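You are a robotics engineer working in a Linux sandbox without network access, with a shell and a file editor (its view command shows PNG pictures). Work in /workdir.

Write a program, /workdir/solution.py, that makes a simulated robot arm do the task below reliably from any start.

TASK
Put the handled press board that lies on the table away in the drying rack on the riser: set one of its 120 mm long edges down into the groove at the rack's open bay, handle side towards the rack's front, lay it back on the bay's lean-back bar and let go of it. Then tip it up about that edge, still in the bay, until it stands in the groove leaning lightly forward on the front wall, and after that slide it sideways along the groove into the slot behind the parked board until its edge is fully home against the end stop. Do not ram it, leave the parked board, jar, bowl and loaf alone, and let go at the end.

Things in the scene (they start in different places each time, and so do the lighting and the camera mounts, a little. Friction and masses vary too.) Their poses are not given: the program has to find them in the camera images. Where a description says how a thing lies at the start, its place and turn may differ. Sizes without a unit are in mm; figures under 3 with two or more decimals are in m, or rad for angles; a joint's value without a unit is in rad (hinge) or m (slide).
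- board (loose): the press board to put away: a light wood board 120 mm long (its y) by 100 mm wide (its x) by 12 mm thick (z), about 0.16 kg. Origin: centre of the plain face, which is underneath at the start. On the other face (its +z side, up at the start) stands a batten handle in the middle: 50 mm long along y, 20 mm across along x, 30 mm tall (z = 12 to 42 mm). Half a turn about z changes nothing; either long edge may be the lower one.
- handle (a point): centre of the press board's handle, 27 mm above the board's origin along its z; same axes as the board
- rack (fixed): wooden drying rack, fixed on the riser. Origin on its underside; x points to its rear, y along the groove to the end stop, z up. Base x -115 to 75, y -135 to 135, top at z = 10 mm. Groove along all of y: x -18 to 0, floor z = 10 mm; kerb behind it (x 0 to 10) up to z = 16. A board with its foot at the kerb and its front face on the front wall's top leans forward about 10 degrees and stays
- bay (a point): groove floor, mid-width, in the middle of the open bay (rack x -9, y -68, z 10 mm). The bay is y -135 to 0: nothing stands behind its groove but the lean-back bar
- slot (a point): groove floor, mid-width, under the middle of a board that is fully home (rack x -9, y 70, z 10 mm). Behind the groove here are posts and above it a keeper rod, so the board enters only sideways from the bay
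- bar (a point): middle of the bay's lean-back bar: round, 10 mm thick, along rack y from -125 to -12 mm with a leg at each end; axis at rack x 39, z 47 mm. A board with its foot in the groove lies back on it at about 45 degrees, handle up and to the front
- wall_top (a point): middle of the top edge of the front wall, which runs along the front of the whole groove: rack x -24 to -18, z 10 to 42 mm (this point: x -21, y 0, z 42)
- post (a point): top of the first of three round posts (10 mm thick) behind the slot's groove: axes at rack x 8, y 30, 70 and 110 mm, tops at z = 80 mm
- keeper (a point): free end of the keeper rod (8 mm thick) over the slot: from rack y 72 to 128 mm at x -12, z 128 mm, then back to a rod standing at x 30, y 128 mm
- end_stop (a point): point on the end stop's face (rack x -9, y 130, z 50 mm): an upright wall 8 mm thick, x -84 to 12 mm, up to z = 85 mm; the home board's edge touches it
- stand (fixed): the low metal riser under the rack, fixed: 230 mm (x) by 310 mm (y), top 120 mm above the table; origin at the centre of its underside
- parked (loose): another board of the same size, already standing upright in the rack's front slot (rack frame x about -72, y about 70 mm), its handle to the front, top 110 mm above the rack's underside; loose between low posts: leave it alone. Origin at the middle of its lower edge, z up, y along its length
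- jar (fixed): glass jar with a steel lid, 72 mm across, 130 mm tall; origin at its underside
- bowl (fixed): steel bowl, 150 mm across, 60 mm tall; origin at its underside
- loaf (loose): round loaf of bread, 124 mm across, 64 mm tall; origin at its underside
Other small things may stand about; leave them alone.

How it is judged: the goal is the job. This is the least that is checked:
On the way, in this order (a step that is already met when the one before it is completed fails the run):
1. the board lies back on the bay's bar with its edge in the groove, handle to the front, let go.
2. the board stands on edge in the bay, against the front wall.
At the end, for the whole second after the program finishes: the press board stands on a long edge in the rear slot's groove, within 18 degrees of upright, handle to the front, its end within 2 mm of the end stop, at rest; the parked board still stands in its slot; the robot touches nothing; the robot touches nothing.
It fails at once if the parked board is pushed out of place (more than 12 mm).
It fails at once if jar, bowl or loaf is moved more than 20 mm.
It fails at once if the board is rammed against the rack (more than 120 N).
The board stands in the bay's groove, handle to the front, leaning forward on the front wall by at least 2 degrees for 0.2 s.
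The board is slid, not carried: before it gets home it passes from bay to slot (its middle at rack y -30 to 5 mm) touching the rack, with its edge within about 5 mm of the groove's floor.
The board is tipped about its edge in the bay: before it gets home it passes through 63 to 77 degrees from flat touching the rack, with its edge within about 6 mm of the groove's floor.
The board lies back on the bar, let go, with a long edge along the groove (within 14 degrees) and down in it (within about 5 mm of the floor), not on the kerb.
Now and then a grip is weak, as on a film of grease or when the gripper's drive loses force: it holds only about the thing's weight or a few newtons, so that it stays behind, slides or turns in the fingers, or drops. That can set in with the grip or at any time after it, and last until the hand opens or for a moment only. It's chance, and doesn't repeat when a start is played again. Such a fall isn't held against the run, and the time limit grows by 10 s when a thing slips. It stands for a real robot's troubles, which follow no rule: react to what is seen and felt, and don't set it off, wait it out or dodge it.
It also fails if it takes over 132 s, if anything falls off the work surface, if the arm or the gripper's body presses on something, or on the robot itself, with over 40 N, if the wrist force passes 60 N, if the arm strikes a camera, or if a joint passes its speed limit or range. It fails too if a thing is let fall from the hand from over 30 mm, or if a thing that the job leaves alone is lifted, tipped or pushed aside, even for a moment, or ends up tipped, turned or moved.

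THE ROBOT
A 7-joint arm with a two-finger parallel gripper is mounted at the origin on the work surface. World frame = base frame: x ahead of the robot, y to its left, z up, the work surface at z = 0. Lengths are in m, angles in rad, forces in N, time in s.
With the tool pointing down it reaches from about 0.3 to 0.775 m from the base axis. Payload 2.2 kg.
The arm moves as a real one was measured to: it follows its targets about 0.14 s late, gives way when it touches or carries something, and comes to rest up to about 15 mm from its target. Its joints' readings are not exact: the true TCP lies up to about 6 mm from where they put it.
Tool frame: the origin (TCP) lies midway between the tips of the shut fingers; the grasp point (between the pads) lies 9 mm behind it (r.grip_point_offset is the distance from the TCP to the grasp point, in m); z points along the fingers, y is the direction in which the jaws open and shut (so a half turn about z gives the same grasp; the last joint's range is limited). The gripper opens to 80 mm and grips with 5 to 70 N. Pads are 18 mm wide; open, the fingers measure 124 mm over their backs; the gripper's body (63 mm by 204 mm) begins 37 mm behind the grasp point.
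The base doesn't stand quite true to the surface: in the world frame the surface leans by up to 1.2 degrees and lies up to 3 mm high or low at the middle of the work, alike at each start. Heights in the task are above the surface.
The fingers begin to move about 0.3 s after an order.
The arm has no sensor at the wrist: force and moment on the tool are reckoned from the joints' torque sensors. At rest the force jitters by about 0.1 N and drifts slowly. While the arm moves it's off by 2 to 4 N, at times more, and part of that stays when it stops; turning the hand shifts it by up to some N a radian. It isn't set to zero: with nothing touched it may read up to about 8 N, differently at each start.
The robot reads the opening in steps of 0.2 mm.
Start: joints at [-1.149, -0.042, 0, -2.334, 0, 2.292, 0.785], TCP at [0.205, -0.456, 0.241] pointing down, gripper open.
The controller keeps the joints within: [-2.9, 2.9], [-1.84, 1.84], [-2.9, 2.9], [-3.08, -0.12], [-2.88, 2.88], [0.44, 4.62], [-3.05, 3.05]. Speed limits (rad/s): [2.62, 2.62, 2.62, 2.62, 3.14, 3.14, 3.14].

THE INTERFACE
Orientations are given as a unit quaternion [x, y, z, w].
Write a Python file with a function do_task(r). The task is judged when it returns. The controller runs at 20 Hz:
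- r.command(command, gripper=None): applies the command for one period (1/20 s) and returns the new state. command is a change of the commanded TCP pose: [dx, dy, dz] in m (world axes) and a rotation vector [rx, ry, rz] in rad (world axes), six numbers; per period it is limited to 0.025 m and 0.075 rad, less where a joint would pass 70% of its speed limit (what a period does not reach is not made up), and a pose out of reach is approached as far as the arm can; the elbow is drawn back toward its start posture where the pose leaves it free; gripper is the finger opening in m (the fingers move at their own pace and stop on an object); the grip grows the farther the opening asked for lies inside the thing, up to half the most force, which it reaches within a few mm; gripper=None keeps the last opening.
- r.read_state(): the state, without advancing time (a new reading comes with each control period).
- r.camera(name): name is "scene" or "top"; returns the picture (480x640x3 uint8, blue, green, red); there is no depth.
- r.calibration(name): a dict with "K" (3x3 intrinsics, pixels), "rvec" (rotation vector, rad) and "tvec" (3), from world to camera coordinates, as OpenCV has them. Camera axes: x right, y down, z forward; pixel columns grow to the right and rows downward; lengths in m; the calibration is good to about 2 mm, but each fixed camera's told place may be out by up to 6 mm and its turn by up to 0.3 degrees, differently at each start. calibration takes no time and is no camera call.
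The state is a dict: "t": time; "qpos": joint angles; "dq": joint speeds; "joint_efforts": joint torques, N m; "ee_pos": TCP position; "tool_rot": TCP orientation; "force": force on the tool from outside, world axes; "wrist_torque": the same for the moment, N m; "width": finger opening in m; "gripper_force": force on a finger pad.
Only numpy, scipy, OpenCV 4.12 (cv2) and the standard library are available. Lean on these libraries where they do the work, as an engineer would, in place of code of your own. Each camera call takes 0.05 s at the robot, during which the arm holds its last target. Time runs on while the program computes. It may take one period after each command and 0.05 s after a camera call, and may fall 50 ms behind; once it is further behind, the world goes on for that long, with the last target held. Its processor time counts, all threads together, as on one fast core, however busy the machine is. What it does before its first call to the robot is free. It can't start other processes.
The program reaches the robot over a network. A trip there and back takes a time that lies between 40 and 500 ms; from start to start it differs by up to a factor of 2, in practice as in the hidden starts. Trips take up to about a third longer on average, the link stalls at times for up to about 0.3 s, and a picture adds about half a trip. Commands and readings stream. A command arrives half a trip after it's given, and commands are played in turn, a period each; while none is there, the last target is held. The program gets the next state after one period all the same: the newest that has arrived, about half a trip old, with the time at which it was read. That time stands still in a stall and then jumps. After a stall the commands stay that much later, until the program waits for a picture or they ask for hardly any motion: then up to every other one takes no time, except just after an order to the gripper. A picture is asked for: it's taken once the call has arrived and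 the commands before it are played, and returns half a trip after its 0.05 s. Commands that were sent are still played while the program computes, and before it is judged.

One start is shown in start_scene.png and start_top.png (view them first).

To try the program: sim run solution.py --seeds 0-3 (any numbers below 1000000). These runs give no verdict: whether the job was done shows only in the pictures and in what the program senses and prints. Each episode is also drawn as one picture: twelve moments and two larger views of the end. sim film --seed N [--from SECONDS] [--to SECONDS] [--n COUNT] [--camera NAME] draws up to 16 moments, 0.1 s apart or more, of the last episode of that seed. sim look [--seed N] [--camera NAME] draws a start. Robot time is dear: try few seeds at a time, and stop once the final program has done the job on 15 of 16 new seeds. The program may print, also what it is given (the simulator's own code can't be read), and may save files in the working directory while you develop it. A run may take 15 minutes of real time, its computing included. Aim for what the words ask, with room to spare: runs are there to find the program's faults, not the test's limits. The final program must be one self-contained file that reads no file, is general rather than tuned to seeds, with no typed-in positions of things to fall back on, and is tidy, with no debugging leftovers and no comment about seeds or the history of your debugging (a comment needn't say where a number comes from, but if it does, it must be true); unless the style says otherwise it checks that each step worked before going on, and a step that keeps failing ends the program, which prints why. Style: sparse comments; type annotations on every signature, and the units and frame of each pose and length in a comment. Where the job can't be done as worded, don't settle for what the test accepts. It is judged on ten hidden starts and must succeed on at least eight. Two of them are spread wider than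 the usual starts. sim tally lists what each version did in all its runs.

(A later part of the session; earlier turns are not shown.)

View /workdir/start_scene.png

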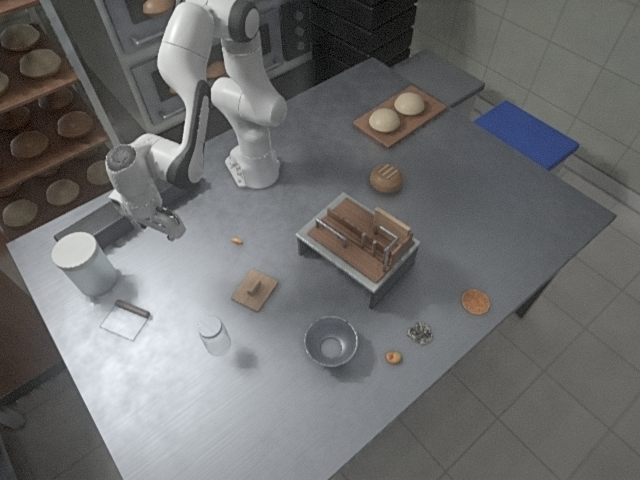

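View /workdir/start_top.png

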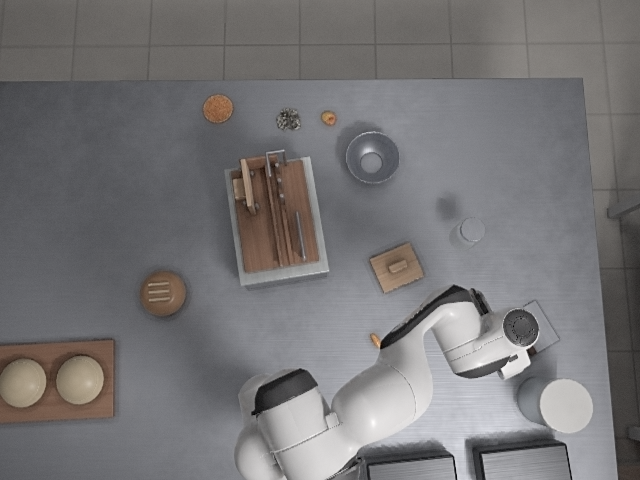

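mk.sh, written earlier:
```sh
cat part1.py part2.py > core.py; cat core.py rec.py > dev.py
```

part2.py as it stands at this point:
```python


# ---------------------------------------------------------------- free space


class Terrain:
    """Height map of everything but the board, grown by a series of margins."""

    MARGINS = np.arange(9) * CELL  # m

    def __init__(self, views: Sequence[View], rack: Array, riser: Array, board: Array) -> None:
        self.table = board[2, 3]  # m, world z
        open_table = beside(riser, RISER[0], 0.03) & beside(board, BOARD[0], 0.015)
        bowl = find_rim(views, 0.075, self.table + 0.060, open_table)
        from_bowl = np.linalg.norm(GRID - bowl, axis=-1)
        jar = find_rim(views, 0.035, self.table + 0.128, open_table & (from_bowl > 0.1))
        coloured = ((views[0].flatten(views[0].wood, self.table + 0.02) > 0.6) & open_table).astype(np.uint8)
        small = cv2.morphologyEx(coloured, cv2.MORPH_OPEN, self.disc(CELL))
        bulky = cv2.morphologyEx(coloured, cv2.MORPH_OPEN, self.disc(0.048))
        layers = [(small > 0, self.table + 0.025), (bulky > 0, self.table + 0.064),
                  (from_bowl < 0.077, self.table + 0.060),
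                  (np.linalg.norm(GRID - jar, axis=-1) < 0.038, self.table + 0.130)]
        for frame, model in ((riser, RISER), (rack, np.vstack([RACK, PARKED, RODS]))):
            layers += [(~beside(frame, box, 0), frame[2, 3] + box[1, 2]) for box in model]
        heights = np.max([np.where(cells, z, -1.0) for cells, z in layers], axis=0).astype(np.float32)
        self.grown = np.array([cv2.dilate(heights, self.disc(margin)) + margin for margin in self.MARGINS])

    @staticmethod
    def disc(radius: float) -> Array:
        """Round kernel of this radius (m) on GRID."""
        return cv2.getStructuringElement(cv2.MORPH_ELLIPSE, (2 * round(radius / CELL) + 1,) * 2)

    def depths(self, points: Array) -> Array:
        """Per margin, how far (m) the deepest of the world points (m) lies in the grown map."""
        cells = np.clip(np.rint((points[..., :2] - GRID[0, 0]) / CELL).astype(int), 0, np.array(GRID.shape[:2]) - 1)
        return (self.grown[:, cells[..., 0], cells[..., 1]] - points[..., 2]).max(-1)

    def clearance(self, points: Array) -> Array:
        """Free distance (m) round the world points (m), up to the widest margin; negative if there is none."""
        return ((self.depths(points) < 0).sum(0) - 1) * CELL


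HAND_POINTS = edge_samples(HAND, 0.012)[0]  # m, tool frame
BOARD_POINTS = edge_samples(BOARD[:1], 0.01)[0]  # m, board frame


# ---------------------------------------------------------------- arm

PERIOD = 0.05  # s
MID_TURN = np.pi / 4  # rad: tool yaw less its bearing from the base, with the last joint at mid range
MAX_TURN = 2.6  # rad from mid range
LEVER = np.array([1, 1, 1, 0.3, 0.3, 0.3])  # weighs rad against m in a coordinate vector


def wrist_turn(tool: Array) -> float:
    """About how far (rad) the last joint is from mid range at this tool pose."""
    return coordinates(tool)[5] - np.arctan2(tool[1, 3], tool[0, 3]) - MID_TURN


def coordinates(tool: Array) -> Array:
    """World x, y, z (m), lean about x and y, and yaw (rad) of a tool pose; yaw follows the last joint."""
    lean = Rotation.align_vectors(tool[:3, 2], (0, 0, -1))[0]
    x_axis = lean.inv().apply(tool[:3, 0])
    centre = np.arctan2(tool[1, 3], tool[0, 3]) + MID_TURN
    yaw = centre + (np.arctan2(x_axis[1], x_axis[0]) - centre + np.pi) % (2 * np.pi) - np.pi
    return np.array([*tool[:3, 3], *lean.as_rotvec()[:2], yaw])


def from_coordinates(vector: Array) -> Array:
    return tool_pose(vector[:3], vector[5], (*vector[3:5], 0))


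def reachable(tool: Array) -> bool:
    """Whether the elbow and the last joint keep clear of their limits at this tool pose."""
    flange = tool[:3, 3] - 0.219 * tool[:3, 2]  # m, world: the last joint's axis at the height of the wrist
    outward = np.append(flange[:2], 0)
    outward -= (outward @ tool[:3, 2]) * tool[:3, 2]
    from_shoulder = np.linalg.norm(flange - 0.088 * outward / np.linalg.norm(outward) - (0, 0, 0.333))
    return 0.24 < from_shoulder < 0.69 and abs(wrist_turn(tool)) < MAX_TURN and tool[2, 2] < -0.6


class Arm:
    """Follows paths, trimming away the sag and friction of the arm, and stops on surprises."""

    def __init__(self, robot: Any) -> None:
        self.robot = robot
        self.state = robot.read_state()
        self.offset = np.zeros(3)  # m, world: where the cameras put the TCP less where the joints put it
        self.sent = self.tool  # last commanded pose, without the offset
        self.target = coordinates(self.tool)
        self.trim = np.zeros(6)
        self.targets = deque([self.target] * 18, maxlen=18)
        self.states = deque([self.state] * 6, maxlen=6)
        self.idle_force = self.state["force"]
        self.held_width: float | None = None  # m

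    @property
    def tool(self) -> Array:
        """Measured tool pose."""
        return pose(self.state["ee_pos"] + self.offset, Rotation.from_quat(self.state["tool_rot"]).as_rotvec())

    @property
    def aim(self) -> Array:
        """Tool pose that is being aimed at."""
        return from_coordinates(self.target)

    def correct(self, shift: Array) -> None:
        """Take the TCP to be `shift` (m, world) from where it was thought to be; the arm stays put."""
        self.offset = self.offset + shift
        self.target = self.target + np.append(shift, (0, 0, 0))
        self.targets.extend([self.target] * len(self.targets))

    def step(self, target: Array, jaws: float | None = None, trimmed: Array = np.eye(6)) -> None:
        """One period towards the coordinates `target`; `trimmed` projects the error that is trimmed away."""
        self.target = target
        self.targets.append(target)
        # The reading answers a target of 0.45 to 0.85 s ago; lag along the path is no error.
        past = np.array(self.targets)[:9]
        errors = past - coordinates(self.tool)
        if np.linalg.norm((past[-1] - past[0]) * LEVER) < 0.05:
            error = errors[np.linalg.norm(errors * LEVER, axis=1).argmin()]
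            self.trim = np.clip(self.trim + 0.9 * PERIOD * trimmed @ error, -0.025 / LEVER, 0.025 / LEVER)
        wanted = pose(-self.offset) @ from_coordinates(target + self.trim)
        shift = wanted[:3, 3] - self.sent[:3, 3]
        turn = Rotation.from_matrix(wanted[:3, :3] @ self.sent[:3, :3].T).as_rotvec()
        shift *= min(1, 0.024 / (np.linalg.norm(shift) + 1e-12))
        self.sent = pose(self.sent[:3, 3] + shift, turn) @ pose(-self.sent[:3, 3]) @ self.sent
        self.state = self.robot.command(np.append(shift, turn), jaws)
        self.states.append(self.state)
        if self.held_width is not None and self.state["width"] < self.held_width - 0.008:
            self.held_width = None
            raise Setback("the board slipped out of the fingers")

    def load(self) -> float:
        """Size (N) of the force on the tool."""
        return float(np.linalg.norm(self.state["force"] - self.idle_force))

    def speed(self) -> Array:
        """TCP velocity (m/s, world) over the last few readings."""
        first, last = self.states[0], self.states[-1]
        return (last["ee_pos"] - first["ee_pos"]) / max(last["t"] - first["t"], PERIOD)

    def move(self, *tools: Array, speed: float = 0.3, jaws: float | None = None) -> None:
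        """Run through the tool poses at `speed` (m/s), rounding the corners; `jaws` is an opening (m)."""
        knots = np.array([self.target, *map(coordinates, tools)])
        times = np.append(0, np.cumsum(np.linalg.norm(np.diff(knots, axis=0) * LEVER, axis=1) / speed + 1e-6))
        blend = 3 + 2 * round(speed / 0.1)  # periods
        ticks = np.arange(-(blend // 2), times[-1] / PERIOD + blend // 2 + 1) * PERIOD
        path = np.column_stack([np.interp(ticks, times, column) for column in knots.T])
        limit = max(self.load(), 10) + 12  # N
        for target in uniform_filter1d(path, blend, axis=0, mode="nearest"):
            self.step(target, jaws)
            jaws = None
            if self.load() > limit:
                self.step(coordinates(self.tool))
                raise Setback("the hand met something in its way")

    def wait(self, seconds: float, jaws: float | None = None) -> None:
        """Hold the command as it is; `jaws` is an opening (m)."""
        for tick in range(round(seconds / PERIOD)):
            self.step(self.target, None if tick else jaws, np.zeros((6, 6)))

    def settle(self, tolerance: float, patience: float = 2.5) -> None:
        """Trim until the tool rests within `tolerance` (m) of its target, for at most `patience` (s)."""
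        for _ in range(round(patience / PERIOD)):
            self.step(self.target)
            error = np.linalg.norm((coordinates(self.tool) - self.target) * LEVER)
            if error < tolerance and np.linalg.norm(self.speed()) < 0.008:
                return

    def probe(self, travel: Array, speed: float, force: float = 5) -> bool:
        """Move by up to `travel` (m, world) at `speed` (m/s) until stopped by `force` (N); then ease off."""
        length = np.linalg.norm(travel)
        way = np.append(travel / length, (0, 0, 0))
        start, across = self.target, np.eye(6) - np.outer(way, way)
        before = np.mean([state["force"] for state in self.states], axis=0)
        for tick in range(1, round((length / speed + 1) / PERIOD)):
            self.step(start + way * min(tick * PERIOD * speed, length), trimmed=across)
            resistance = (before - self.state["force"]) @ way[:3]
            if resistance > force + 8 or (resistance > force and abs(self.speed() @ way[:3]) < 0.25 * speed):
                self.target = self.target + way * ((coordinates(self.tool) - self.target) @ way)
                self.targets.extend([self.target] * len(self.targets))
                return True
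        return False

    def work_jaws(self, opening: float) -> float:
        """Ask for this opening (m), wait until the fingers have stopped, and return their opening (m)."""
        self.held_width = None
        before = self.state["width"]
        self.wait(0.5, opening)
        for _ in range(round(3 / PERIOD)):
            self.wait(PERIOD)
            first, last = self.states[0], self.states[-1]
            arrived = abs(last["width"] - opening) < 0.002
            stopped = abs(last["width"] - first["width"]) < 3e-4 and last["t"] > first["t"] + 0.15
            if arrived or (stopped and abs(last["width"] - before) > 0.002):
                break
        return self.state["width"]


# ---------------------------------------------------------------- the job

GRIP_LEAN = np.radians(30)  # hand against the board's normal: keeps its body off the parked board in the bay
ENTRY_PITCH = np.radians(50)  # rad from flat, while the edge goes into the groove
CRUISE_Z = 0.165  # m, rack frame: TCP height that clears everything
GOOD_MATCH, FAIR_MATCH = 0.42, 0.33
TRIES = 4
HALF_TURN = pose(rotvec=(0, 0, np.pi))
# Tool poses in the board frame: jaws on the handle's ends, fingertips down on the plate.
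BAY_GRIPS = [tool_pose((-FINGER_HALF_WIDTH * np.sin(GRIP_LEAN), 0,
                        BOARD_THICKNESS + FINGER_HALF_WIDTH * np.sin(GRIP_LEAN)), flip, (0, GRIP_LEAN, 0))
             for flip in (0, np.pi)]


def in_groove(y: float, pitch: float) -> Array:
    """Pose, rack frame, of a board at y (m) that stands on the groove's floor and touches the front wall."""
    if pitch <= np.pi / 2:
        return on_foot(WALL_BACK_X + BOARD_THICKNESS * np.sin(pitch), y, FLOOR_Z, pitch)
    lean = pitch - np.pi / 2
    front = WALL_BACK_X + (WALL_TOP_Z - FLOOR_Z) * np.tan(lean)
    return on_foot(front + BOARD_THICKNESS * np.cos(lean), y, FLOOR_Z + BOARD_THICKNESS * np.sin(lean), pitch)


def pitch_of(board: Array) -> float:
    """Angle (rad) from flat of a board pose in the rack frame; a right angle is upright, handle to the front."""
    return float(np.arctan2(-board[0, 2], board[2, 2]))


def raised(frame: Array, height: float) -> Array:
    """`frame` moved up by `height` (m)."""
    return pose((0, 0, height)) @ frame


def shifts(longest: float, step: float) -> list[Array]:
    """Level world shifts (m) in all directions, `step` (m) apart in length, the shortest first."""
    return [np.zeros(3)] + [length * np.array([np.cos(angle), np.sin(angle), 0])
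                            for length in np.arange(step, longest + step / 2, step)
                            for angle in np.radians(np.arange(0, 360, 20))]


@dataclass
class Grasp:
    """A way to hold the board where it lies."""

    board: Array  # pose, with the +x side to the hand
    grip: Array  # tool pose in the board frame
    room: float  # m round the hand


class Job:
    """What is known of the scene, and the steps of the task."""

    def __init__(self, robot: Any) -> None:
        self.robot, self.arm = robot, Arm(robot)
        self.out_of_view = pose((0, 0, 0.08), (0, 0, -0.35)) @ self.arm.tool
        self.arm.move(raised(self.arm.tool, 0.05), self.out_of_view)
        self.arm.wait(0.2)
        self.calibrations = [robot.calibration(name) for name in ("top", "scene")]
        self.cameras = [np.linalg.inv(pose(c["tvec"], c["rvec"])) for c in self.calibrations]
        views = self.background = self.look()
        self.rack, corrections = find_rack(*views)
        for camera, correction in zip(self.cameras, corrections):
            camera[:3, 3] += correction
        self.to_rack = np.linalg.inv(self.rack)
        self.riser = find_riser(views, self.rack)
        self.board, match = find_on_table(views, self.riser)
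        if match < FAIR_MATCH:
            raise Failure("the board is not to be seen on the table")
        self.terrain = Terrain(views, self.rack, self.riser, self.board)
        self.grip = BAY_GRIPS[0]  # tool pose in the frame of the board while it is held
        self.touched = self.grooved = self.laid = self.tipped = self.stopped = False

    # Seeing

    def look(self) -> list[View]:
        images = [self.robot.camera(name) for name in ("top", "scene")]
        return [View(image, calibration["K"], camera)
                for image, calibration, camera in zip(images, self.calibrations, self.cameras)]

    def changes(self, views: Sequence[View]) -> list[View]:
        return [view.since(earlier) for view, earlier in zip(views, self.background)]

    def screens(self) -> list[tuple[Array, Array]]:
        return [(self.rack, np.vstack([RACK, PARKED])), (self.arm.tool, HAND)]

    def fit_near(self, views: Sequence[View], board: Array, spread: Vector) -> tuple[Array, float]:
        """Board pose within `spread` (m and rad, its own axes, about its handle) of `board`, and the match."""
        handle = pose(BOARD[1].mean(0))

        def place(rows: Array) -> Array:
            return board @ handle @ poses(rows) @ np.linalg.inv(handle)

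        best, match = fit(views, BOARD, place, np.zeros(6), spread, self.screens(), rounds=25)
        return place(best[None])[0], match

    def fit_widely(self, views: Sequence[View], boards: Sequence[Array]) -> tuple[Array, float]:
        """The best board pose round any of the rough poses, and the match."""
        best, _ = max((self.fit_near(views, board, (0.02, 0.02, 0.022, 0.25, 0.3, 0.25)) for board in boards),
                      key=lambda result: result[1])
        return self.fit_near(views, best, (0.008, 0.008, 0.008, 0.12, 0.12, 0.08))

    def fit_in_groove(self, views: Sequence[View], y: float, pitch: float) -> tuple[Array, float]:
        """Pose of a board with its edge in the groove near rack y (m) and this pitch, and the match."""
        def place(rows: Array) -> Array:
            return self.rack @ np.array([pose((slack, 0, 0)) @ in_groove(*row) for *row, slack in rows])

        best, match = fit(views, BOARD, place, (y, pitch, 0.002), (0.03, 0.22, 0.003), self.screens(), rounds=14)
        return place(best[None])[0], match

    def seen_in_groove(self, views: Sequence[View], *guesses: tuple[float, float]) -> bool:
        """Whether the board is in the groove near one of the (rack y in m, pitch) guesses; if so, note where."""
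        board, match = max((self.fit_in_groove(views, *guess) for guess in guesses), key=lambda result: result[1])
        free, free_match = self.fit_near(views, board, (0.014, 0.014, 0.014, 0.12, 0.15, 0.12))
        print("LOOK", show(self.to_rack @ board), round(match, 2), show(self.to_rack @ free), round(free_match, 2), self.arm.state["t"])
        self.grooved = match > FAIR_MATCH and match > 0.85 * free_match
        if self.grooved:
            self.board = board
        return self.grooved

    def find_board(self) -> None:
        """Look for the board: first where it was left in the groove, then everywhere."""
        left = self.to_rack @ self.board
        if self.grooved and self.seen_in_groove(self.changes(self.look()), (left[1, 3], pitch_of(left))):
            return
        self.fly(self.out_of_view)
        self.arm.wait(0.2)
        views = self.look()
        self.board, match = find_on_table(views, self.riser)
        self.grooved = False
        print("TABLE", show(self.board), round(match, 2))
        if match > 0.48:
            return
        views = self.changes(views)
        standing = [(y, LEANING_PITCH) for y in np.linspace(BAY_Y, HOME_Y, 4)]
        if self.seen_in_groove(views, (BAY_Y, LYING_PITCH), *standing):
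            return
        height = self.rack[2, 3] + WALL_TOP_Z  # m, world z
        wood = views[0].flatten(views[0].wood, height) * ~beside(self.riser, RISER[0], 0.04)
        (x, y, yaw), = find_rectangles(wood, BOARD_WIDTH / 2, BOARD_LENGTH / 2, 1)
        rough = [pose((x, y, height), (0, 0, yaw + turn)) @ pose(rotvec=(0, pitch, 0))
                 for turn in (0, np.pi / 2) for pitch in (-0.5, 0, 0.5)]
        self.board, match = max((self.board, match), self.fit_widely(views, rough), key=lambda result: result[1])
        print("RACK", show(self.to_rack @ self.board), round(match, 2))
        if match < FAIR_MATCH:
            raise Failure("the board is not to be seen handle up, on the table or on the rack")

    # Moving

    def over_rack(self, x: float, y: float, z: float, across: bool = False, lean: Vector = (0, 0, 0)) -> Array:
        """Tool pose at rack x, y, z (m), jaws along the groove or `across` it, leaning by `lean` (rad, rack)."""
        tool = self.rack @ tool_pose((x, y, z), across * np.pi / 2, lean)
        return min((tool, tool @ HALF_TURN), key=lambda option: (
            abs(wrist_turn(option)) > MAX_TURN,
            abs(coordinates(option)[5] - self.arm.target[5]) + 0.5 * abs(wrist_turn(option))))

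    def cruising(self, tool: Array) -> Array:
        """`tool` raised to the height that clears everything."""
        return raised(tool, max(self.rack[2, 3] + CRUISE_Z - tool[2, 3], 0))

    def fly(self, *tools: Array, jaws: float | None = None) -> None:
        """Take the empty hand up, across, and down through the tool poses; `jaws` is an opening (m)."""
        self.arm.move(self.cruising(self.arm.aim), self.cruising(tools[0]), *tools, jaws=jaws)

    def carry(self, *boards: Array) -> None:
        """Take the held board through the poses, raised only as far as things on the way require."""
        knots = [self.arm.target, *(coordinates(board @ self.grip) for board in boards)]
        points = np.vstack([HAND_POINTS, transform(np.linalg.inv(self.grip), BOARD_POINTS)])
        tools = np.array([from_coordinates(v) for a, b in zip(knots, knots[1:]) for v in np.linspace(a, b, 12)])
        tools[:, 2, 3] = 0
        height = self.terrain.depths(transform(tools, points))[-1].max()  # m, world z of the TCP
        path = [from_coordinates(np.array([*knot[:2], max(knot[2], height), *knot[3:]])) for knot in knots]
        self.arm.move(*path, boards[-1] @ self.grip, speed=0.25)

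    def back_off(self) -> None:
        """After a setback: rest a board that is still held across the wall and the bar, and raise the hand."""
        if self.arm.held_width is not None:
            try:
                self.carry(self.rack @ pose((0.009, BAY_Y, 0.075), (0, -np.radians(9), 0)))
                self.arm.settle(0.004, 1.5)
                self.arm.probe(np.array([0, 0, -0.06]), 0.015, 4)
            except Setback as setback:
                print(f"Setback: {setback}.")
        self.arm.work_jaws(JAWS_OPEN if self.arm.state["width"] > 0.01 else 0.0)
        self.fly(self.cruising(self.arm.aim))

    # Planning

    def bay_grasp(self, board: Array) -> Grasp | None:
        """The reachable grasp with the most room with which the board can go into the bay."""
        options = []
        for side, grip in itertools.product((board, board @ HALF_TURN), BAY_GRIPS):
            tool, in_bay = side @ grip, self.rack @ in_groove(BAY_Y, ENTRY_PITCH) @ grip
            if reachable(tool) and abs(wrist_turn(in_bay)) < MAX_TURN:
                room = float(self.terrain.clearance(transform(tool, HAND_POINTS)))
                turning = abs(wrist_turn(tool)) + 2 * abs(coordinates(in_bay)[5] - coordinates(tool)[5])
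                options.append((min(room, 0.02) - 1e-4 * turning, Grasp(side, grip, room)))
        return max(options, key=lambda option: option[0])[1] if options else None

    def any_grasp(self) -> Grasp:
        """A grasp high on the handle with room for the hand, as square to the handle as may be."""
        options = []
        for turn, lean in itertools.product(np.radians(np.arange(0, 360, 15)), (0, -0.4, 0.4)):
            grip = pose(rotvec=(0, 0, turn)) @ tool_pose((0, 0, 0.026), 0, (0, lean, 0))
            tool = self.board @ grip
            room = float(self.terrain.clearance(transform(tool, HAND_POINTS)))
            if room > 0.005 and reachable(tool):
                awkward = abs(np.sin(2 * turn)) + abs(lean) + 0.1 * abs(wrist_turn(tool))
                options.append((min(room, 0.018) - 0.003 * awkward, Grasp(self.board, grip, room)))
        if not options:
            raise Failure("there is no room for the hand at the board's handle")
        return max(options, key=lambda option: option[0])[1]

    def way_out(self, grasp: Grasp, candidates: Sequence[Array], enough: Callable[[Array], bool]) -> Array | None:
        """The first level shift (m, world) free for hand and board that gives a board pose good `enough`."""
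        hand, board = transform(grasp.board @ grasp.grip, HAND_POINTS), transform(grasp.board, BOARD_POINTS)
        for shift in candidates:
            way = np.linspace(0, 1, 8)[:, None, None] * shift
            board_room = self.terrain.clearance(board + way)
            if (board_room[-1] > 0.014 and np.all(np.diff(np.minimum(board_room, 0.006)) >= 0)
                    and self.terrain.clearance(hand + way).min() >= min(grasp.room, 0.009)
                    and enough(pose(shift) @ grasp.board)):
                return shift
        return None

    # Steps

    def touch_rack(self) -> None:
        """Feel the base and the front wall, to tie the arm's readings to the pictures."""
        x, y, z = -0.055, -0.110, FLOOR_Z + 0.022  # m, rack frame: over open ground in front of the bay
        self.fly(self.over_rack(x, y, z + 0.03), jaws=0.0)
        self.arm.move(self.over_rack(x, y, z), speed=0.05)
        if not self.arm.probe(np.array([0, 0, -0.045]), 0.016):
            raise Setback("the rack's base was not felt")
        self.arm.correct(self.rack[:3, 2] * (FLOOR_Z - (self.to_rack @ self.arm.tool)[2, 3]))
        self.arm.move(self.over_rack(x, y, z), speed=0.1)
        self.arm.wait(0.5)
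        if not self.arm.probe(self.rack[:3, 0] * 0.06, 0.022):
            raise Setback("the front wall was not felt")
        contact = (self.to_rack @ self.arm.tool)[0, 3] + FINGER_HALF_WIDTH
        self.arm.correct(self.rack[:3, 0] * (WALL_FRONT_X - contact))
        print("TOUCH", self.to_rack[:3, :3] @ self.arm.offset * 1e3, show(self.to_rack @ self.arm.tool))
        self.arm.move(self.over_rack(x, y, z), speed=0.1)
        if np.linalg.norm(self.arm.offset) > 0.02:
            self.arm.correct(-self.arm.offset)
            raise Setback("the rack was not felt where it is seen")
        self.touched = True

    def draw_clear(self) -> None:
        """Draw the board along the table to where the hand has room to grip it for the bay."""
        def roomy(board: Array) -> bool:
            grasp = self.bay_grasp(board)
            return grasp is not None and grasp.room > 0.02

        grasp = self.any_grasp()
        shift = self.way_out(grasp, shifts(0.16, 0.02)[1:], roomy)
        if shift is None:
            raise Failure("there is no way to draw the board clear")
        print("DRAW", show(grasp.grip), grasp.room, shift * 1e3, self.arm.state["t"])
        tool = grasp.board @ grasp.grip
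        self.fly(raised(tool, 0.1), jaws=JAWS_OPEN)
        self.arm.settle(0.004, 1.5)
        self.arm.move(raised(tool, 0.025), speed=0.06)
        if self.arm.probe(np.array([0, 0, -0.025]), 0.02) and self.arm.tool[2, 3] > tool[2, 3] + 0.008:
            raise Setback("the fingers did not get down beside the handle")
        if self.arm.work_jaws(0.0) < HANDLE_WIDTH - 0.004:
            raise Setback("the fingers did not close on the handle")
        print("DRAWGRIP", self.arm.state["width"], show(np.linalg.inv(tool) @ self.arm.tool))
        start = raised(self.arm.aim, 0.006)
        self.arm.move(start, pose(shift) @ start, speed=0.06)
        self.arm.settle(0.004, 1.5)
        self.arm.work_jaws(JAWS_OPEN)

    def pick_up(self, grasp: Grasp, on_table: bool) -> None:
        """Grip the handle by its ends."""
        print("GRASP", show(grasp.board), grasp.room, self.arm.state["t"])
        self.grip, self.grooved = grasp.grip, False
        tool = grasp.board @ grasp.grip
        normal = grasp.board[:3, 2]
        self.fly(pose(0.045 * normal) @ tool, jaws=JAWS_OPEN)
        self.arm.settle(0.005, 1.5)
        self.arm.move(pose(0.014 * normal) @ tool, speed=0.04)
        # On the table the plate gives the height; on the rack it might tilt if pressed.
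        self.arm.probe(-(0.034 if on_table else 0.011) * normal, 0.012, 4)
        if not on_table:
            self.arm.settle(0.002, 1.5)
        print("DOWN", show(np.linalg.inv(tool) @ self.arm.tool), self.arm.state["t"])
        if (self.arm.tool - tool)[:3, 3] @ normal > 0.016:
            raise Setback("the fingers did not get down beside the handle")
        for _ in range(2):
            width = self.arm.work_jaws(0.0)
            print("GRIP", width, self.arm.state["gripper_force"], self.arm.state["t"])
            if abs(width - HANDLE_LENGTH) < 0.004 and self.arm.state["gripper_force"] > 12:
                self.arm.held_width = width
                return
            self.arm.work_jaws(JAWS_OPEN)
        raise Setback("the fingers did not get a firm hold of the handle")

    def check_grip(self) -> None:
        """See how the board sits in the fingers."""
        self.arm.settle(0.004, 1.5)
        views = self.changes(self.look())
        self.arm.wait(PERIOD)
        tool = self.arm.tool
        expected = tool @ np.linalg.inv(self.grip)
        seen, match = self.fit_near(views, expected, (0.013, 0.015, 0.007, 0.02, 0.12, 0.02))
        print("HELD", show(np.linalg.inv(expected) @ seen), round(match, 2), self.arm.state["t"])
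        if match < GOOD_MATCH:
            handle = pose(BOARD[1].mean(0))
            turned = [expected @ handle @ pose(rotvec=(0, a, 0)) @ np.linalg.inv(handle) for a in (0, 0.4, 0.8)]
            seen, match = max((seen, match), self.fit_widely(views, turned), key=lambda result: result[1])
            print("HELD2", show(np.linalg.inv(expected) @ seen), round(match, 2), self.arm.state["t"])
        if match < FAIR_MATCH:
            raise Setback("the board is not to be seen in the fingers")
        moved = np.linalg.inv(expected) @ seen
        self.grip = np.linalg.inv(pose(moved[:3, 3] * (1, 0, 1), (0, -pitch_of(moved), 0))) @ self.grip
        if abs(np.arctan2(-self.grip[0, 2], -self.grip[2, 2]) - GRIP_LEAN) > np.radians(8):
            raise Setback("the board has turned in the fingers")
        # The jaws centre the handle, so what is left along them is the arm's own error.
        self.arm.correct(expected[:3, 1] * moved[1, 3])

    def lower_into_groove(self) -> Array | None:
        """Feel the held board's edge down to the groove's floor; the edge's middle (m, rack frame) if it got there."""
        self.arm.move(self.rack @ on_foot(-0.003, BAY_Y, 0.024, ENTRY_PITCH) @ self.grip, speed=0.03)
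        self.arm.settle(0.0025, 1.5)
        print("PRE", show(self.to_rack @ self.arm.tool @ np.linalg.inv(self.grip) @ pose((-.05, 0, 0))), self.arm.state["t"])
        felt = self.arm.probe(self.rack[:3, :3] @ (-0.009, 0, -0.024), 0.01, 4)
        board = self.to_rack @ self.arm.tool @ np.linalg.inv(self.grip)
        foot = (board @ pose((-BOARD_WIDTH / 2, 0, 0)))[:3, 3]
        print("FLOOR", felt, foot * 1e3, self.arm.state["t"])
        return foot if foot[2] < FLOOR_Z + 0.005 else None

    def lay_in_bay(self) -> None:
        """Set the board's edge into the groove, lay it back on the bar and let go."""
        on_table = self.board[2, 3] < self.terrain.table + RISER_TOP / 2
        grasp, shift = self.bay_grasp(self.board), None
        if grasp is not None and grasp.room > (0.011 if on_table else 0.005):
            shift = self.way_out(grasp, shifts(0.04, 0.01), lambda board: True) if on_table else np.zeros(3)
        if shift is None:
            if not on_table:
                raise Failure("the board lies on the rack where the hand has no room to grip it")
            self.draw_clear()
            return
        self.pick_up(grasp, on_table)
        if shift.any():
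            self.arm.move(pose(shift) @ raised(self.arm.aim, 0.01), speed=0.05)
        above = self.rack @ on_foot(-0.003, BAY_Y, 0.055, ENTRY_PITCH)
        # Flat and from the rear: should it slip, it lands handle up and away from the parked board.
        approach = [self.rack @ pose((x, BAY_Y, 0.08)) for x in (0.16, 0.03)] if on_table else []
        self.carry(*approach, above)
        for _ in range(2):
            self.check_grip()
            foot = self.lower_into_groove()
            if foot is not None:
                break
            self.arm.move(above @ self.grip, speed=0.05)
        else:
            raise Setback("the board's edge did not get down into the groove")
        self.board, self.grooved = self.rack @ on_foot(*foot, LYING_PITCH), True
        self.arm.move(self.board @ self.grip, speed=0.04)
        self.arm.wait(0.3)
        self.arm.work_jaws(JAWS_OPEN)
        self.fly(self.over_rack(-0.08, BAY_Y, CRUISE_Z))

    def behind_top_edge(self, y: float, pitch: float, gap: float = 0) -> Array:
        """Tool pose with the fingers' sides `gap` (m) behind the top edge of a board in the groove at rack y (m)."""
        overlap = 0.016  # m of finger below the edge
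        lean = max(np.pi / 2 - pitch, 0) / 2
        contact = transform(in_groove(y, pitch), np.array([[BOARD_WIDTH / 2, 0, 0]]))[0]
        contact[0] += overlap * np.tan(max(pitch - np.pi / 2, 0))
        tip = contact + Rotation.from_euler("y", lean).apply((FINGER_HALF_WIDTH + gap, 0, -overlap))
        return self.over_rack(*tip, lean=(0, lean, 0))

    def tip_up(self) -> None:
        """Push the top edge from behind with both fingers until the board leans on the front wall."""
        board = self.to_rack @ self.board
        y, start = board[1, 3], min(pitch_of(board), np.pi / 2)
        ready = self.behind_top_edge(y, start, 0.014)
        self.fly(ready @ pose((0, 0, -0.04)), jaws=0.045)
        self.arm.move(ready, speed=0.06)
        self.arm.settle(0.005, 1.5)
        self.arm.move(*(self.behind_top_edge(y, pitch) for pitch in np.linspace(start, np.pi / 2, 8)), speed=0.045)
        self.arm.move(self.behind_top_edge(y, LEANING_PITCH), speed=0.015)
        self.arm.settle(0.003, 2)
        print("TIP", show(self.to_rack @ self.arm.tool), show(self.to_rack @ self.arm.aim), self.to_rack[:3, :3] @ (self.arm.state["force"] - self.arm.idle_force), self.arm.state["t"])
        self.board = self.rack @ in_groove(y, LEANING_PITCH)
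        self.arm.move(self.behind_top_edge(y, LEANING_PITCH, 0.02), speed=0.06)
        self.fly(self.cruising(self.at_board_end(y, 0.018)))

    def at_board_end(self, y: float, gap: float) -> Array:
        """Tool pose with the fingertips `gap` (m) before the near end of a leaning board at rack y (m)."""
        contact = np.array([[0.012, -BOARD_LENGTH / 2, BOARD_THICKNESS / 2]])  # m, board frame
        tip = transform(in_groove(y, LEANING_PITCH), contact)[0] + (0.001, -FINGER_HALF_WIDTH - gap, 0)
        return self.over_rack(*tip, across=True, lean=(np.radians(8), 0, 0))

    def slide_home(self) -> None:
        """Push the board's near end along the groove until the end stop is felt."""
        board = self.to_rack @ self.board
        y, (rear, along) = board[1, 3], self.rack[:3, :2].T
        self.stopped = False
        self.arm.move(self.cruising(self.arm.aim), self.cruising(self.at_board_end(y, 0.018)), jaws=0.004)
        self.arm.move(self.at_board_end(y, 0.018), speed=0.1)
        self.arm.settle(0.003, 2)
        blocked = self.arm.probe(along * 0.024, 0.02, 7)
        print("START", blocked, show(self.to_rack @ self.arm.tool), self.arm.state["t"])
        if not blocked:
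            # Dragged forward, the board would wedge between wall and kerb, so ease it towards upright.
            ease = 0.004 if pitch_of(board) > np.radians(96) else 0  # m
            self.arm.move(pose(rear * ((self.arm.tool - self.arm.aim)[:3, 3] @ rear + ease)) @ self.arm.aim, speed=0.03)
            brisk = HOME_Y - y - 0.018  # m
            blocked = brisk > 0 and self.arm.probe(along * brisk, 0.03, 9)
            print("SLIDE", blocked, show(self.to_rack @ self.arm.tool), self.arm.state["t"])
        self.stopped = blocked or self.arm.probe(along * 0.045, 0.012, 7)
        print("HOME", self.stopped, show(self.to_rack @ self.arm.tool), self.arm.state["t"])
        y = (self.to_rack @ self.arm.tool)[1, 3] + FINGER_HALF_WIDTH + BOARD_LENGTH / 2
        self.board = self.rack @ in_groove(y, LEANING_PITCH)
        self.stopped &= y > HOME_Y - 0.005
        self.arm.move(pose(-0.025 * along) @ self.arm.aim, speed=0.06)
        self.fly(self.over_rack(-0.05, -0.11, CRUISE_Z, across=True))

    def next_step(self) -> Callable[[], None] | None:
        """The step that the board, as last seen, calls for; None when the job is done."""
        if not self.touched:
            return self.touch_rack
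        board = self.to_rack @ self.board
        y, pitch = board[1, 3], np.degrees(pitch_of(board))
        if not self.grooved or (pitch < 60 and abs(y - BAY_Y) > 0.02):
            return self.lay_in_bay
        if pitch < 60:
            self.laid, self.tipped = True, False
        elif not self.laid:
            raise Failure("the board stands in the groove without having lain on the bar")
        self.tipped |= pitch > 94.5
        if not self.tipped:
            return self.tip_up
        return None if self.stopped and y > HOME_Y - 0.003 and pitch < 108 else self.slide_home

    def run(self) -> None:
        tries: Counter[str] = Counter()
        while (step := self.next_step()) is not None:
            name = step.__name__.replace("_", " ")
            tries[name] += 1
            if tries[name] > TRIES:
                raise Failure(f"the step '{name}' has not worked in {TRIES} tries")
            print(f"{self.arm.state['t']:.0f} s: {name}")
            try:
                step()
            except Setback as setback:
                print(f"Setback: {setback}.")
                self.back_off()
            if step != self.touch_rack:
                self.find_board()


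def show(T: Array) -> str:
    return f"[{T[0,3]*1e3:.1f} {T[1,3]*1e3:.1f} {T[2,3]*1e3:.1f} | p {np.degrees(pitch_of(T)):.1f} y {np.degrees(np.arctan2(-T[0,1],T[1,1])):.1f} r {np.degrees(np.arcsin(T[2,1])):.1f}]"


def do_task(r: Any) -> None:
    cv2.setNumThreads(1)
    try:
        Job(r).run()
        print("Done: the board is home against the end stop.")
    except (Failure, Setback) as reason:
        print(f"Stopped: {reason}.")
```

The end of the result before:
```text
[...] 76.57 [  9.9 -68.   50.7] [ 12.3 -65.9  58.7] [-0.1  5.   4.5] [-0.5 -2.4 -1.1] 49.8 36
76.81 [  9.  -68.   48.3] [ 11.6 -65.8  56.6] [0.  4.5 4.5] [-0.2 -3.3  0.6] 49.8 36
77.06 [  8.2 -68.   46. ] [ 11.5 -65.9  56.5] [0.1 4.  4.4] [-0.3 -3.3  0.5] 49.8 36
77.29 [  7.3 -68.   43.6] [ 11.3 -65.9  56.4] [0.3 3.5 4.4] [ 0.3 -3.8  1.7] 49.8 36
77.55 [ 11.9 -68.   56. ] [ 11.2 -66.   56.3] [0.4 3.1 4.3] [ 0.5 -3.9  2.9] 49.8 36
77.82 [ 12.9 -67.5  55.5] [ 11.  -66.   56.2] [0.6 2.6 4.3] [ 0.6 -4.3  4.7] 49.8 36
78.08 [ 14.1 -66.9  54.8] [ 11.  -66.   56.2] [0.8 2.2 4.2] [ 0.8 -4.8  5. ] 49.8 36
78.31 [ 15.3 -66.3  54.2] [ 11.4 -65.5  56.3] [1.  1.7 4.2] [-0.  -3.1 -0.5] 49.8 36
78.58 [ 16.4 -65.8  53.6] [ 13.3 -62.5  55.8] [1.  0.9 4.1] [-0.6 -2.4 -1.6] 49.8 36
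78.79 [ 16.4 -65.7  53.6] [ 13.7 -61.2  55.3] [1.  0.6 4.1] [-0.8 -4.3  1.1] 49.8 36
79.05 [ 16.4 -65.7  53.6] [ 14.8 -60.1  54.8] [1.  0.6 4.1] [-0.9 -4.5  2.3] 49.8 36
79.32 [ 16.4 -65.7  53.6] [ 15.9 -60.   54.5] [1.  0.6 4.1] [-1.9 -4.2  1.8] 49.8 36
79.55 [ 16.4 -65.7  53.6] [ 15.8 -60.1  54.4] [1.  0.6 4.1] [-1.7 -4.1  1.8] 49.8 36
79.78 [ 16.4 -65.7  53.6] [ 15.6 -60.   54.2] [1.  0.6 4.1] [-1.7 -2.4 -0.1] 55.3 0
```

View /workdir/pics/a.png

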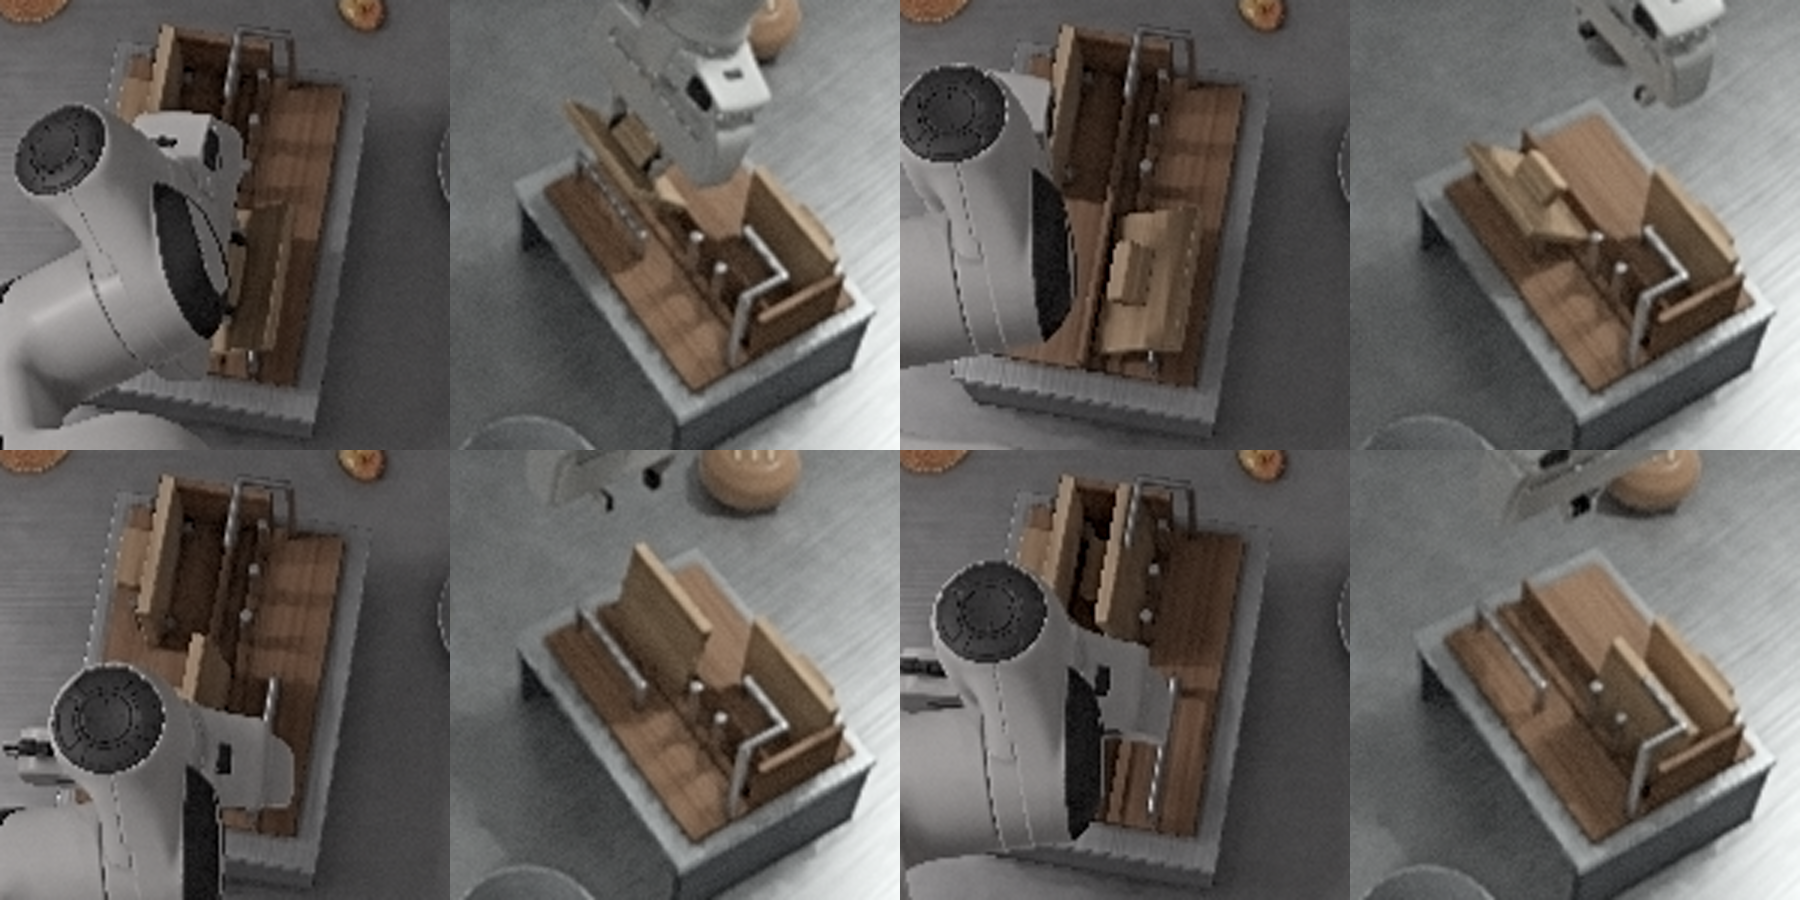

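```bash
cd /workdir; python3 - <<'E'
s=open('part2.py').read()
def rep(a,b,n=1):
    global s
    assert s.count(a)>=1,a
    s=s.replace(a,b)
rep("speed: float = 0.3, jaws","speed: float = 0.4, jaws")
rep("""        shift *= min(1, 0.024 / (np.linalg.norm(shift) + 1e-12))
""","""        shift *= 0.024 / max(np.linalg.norm(shift), 0.024)
        turn *= 0.074 / max(np.linalg.norm(turn), 0.074)
""")
rep("blend = 3 + 2 * round(speed / 0.1)","blend = 3 + 2 * round(speed / 0.13)")
rep("(self.arm.tool, HAND)]","(self.arm.aim, HAND)]")
rep("self.fly(self.over_rack(-0.08, BAY_Y, CRUISE_Z))","self.step_aside()")
rep("self.fly(self.cruising(self.at_board_end(y, 0.018)))","self.step_aside(across=True)")
rep("self.fly(self.over_rack(-0.05, -0.11, CRUISE_Z, across=True))","self.step_aside(across=True)")
rep('''    def carry(self''','''    def step_aside(self, across: bool = False) -> None:
        """Take the hand to the rack's front, where it hides the groove from neither camera."""
        self.fly(self.over_rack(-0.125, -0.09, CRUISE_Z, across))

    def carry(self''')
rep("self.arm.move(pose(-0.025 * along) @ self.arm.aim, speed=0.06)","self.arm.move(pose(-0.025 * along) @ raised(self.arm.aim, 0.018), speed=0.06)")
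rep("np.array([[0.012, -BOARD_LENGTH","np.array([[0.015, -BOARD_LENGTH")
rep("foot[2] < FLOOR_Z + 0.005","foot[2] < FLOOR_Z + 0.008")
rep("on_foot(*foot, LYING_PITCH), True","on_foot(*foot - (0.002, 0, 0), LYING_PITCH), True")
rep("FLOOR_Z + 0.022  # m, rack","FLOOR_Z + 0.022  # m, rack")
rep("self.fly(self.over_rack(x, y, z + 0.03), jaws=0.0)\n        self.arm.move(self.over_rack(x, y, z), speed=0.05)","self.fly(self.over_rack(x, y, z + 0.04), jaws=0.0)\n        self.arm.move(self.over_rack(x, y, z), speed=0.06)")
rep("""        self.arm.move(self.at_board_end(y, 0.018), speed=0.1)""","""        self.arm.move(self.at_board_end(y, 0.018), speed=0.12)""")
rep("""self.arm.move(self.cruising(self.arm.aim), self.cruising(self.at_board_end(y, 0.018)), jaws=0.004)""","""self.fly(self.cruising(self.at_board_end(y, 0.018)), jaws=0.004)""")
a=s.index("    def draw_clear"); b=s.index("    def pick_up")
s=s[:a]+'''    def draw_clear(self) -> None:
        """Draw the board along the table to where the hand has room to grip it for the bay."""
        grasp = self.any_grasp()
        # Closing jaws turn the handle square to themselves.
        skew = np.arctan2(-grasp.grip[0, 1], grasp.grip[1, 1])
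        squared = pose(rotvec=(0, 0, (skew + np.pi / 4) % (np.pi / 2) - np.pi / 4))

        def roomy(board: Array) -> bool:
            options = [self.bay_grasp(board), self.bay_grasp(board @ squared)]
            return all(option and option.room > 0.02 for option in options) and self.terrain.clearance(
                transform(board @ squared, BOARD_POINTS)) > 0.014

        shift = self.way_out(grasp, [1.0 * s for s in shifts(0.16, 0.02)[1:]], roomy)
        if shift is None:
            raise Failure("there is no way to draw the board clear")
        print("DRAW", show(grasp.grip), grasp.room, shift * 1e3, self.arm.state["t"])
        tool = grasp.board @ grasp.grip
        self.fly(raised(tool, 0.1), jaws=JAWS_OPEN)
        self.arm.settle(0.005, 1.5)
        self.arm.move(raised(tool, 0.025), speed=0.07)
        if self.arm.probe(np.array([0, 0, -0.022]), 0.022) and self.arm.tool[2, 3] > tool[2, 3] + 0.008:
            raise Setback("the fingers did not get down beside the handle")
        width = self.arm.work_jaws(0.0)
        print("DRAWGRIP", self.arm.state["width"], show(np.linalg.inv(tool) @ self.arm.tool), self.arm.state["t"])
        if width < HANDLE_WIDTH - 0.004:
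            raise Setback("the fingers did not close on the handle")
        start = raised(self.arm.aim, 0.005)
        self.arm.move(start, pose(shift) @ start, speed=0.07)
        self.arm.settle(0.004, 1.5)
        self.board = grasp.board @ squared
        self.board[:2, 3] = self.arm.tool[:2, 3]
        square = abs(self.arm.state["width"] - np.array([HANDLE_WIDTH, HANDLE_LENGTH])).min() < 0.001
        self.arm.work_jaws(JAWS_OPEN)
        if not square:
            raise Setback("the handle did not stay square in the fingers")

'''.replace("[1.0 * s for s in shifts(0.16, 0.02)[1:]]","shifts(0.16, 0.02)[1:]")+s[b:]
rep("""        on_table = self.board[2, 3] < self.terrain.table + RISER_TOP / 2
        grasp, shift = self.bay_grasp(self.board), None
        if grasp is not None and grasp.room > (0.011 if on_table else 0.005):
            shift = self.way_out(grasp, shifts(0.04, 0.01), lambda board: True) if on_table else np.zeros(3)
        if shift is None:
            if not on_table:
                raise Failure("the board lies on the rack where the hand has no room to grip it")
            self.draw_clear()
            return
        self.pick_up(grasp, on_table)
""","""        grasp, shift = self.plan_pick()
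        on_table = self.on_table()
        self.pick_up(grasp)
""")
rep("def pick_up(self, grasp: Grasp, on_table: bool)","def pick_up(self, grasp: Grasp)")
rep("        normal = grasp.board[:3, 2]\n","        normal, on_table = grasp.board[:3, 2], self.on_table()\n")
rep("""    # Steps
""",'''    def on_table(self) -> bool:
        return self.board[2, 3] < self.terrain.table + RISER_TOP / 2

    def plan_pick(self) -> tuple[Grasp, Array] | None:
        """A grasp for the bay and the level shift (m, world) that frees the board for lifting, if there is room."""
        grasp = self.bay_grasp(self.board)
        if not self.on_table():
            if grasp is None or grasp.room < 0.005:
                raise Failure("the board lies on the rack where the hand has no room to grip it")
            return grasp, np.zeros(3)
        if grasp is None or grasp.room < 0.011:
            return None
        shift = self.way_out(grasp, shifts(0.04, 0.01), lambda board: True)
        return None if shift is None else (grasp, shift)

    # Steps
''')
rep("            return self.lay_in_bay\n","            return self.lay_in_bay if self.plan_pick() else self.draw_clear\n")
rep("""                self.back_off()
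            if step != self.touch_rack:
                self.find_board()
""","""                self.back_off()
                if self.touched:
                    self.find_board()
""")
rep("        self.step_aside()\n","        self.step_aside()\n        self.find_board()\n")
rep("        self.step_aside(across=True)\n","        self.step_aside(across=True)\n        self.find_board()\n")
open('part2.py','w').write(s)
E
sh mk.sh; sim run dev.py --seeds 0-1;  sim run dev.py --seeds 11
```

```text
seed 0: stopped at 142.01 s: out of time (142.01 s, 4.44 s of it while the program computed)
  peaks (forces smoothed over 0.04 s; joint_speed as a share of its limit): {'wrist_N': 18.83, 'joint_speed': 0.54}
  printed:
    1 s: touch rack
    TOUCH [-3.6  0.  -6. ] [-33.0 -106.7 31.9 | p -179.8 y -0.3 r -0.0]
    14 s: draw clear
    DRAW [0.0 0.0 26.0 | p 180.0 y 90.0 r 0.0] 0.018000000000000002 [-20.   34.6   0. ] 13.9417
    DRAWGRIP 0.01984 [1.5 -0.3 -9.0 | p 0.0 y -0.0 r -0.0] 23.8833
    28 s: draw clear
    DRAW [0.0 0.0 26.0 | p -180.0 y -180.0 r 0.0] 0.024 [ 3.5 19.7  0. ] 27.8667
    DRAWGRIP 0.049848 [-1.3 2.7 -5.6 | p 0.3 y -0.3 r -0.0] 37.0
    40 s: draw clear
    DRAW [0.0 0.0 26.0 | p -180.0 y -180.0 r 0.0] 0.018000000000000002 [ 3.5 19.7  0. ] 40.3417
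    DRAWGRIP 0.049352 [-0.2 1.8 -9.6 | p 0.2 y -0.3 r -0.0] 48.1583
    51 s: draw clear
    DRAW [0.0 0.0 26.0 | p 180.0 y 90.0 r 0.0] 0.024 [ 3.5 19.7  0. ] 51.4583
    DRAWGRIP 0.01984 [1.0 -1.5 -11.2 | p -0.0 y 0.0 r -0.1] 60.7417
    64 s: lay in bay
    GRASP [467.8 -300.6 -12.0 | p -0.0 y -135.4 r 0.0] 0.012 64.4
    DOWN [2.9 1.0 -7.5 | p 0.0 y -1.0 r 0.1] 71.5083
    GRIP 0.049848 33.866302371025085 73.0583
    HELD [8.3 -8.8 6.8 | p -3.4 y 0.6 r -0.4] 0.33 80.35
    HELD2 [-14.4 -6.0 -3.3 | p -8.6 y 3.1 r -0.9] 0.33 80.35
    Setback: the board is not to be seen in the fingers.
    TABLE [152.9 529.0 -2.1 | p -0.0 y 2.6 r 0.0] 0.43
    LOOK [26.2 -72.0 43.7 | p 42.4 y -0.0 r 0.0] 0.32 [20.3 -74.4 47.0 | p 34.1 y -2.1 r 5.6] 0.38 92.0417
    RACK [3.7 -75.5 46.4 | p 13.0 y 179.8 r -4.0] 0.46
    92 s: lay in bay
    GRASP [475.1 91.7 166.4 | p 1.3 y -101.3 r 4.0] 0.015 92.0417
    DOWN [2.8 0.3 -3.9 | p 0.0 y 0.1 r 0.0] 104.4
    GRIP 0.050096 34.65609206490058 105.8333
    HELD [-2.7 -2.9 -2.6 | p -6.8 y -1.1 r -0.6] 0.31 110.25
    HELD2 [11.5 -10.6 6.7 | p -6.9 y 2.5 r -4.3] 0.32 110.25
    Setback: the board is not to be seen in the fingers.
    TABLE [155.0 528.2 1.1 | p -0.0 y 2.2 r 0.0] 0.44
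    LOOK [28.9 -74.3 41.8 | p 39.5 y 0.0 r 0.0] 0.35 [29.7 -72.9 44.5 | p 39.9 y -2.0 r 5.6] 0.38 121.6667
    122 s: tip up
seed 1: ran (72.56 s, 1.68 s of it while the program computed)
  peaks (forces smoothed over 0.04 s; joint_speed as a share of its limit): {'wrist_N': 19.34, 'joint_speed': 0.48}
  printed:
    1 s: touch rack
    TOUCH [-4.8  0.  -5.4] [-33.0 -106.5 31.9 | p -179.9 y -0.2 r -0.1]
    14 s: lay in bay
    GRASP [457.3 -275.4 -9.5 | p -0.0 y -147.1 r 0.0] 0.021 13.875
    DOWN [2.5 0.4 -5.2 | p -0.1 y -0.6 r -0.0] 21.8083
    GRIP 0.049848 34.87272709908382 23.15
    HELD [6.7 -3.6 -1.4 | p -1.6 y -0.2 r 0.6] 0.51 31.0583
    PRE [-2.6 -68.1 25.4 | p 50.1 y -0.2 r -0.3] 33.4333
    FLOOR True [ -7.  -66.5  13.9] 35.8833
    LOOK [28.9 -59.8 44.2 | p 43.2 y 0.0 r 0.0] 0.5 [30.1 -59.0 46.7 | p 42.5 y -0.1 r 2.1] 0.51 39.4833
    39 s: tip up
    TIP [-5.9 -62.2 97.5 | p -180.0 y 0.1 r 0.1] [-6.1 -59.8 94.6 | p 180.0 y 0.0 r 0.0] [-5.3 -2.4  3.2] 50.525
    LOOK [-7.9 -57.5 61.3 | p 100.4 y 0.0 r 0.0] 0.53 [-8.5 -57.3 57.7 | p 101.5 y 0.2 r 0.1] 0.53 52.925
    53 s: slide home
    START False [-15.0 -128.0 74.9 | p 179.9 y -90.7 r -0.2] 60.2833
    SLIDE False [-9.9 -14.4 74.0 | p -179.5 y -89.8 r 0.5] 65.2
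    HOME True [-11.1 0.7 74.5 | p -179.9 y -89.9 r 0.1] 67.7333
    LOOK [-8.8 72.0 61.4 | p 100.9 y 0.0 r 0.0] 0.48 [-7.5 70.7 65.7 | p 101.0 y -0.8 r 2.5] 0.5 69.4417
    Done: the board is home against the end stop.
    log 2 t 71.0
seed 0 drawn, picture: /workdir/pics/film_21_0.png
seed 1 drawn, picture: /workdir/pics/film_21_1.png
2 run
seed 11: ran (74.83 s, 1.64 s of it while the program computed)
  peaks (forces smoothed over 0.04 s; joint_speed as a share of its limit): {'wrist_N': 23.56, 'joint_speed': 0.48}
  printed:
    1 s: touch rack
    Setback: the hand met something in its way.
    12 s: touch rack
    TOUCH [ 4.8 -0.  -4.3] [-33.0 -107.3 31.0 | p 179.9 y 0.0 r -0.2]
    19 s: lay in bay
    GRASP [460.0 -291.1 -5.5 | p -0.0 y -131.6 r 0.0] 0.024 18.7917
    DOWN [1.3 0.4 -2.9 | p -0.0 y -0.1 r 0.1] 26.0917
    GRIP 0.049848 34.90859091281891 27.4417
    HELD [2.5 -10.9 0.9 | p 0.0 y 0.9 r 0.9] 0.57 33.9083
    PRE [-3.4 -68.2 25.8 | p 50.0 y -0.1 r -0.3] 36.45
    FLOOR True [ -7.4 -66.5  13.5] 38.6833
    LOOK [28.2 -59.2 46.1 | p 46.2 y 0.0 r 0.0] 0.55 [28.9 -58.6 47.6 | p 46.2 y -0.3 r 2.0] 0.57 42.2417
    42 s: tip up
    TIP [-5.1 -61.9 98.3 | p 180.0 y 0.0 r 0.3] [-6.1 -59.2 94.6 | p 180.0 y 0.0 r 0.0] [-1.6  1.5 -1.4] 52.7083
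    LOOK [-9.8 -58.5 61.3 | p 99.4 y 0.0 r 0.0] 0.53 [-10.1 -58.2 63.2 | p 98.7 y -1.1 r 2.5] 0.57 55.1167
    55 s: slide home
    START False [-16.6 -127.9 73.9 | p 179.9 y -90.2 r -0.1] 62.3917
    SLIDE False [-12.7 -18.0 75.4 | p -179.9 y -90.0 r 0.1] 67.3583
    HOME True [-11.9 1.5 75.4 | p -179.5 y -89.8 r 0.5] 70.3583
    LOOK [-8.3 70.6 61.4 | p 101.2 y 0.0 r 0.0] 0.48 [-7.8 70.3 66.3 | p 100.3 y -0.5 r 0.9] 0.5 72.0667
    Done: the board is home against the end stop.
    log 3 t 73.3
seed 11 drawn, picture: /workdir/pics/film_22_11.png
1 run
```

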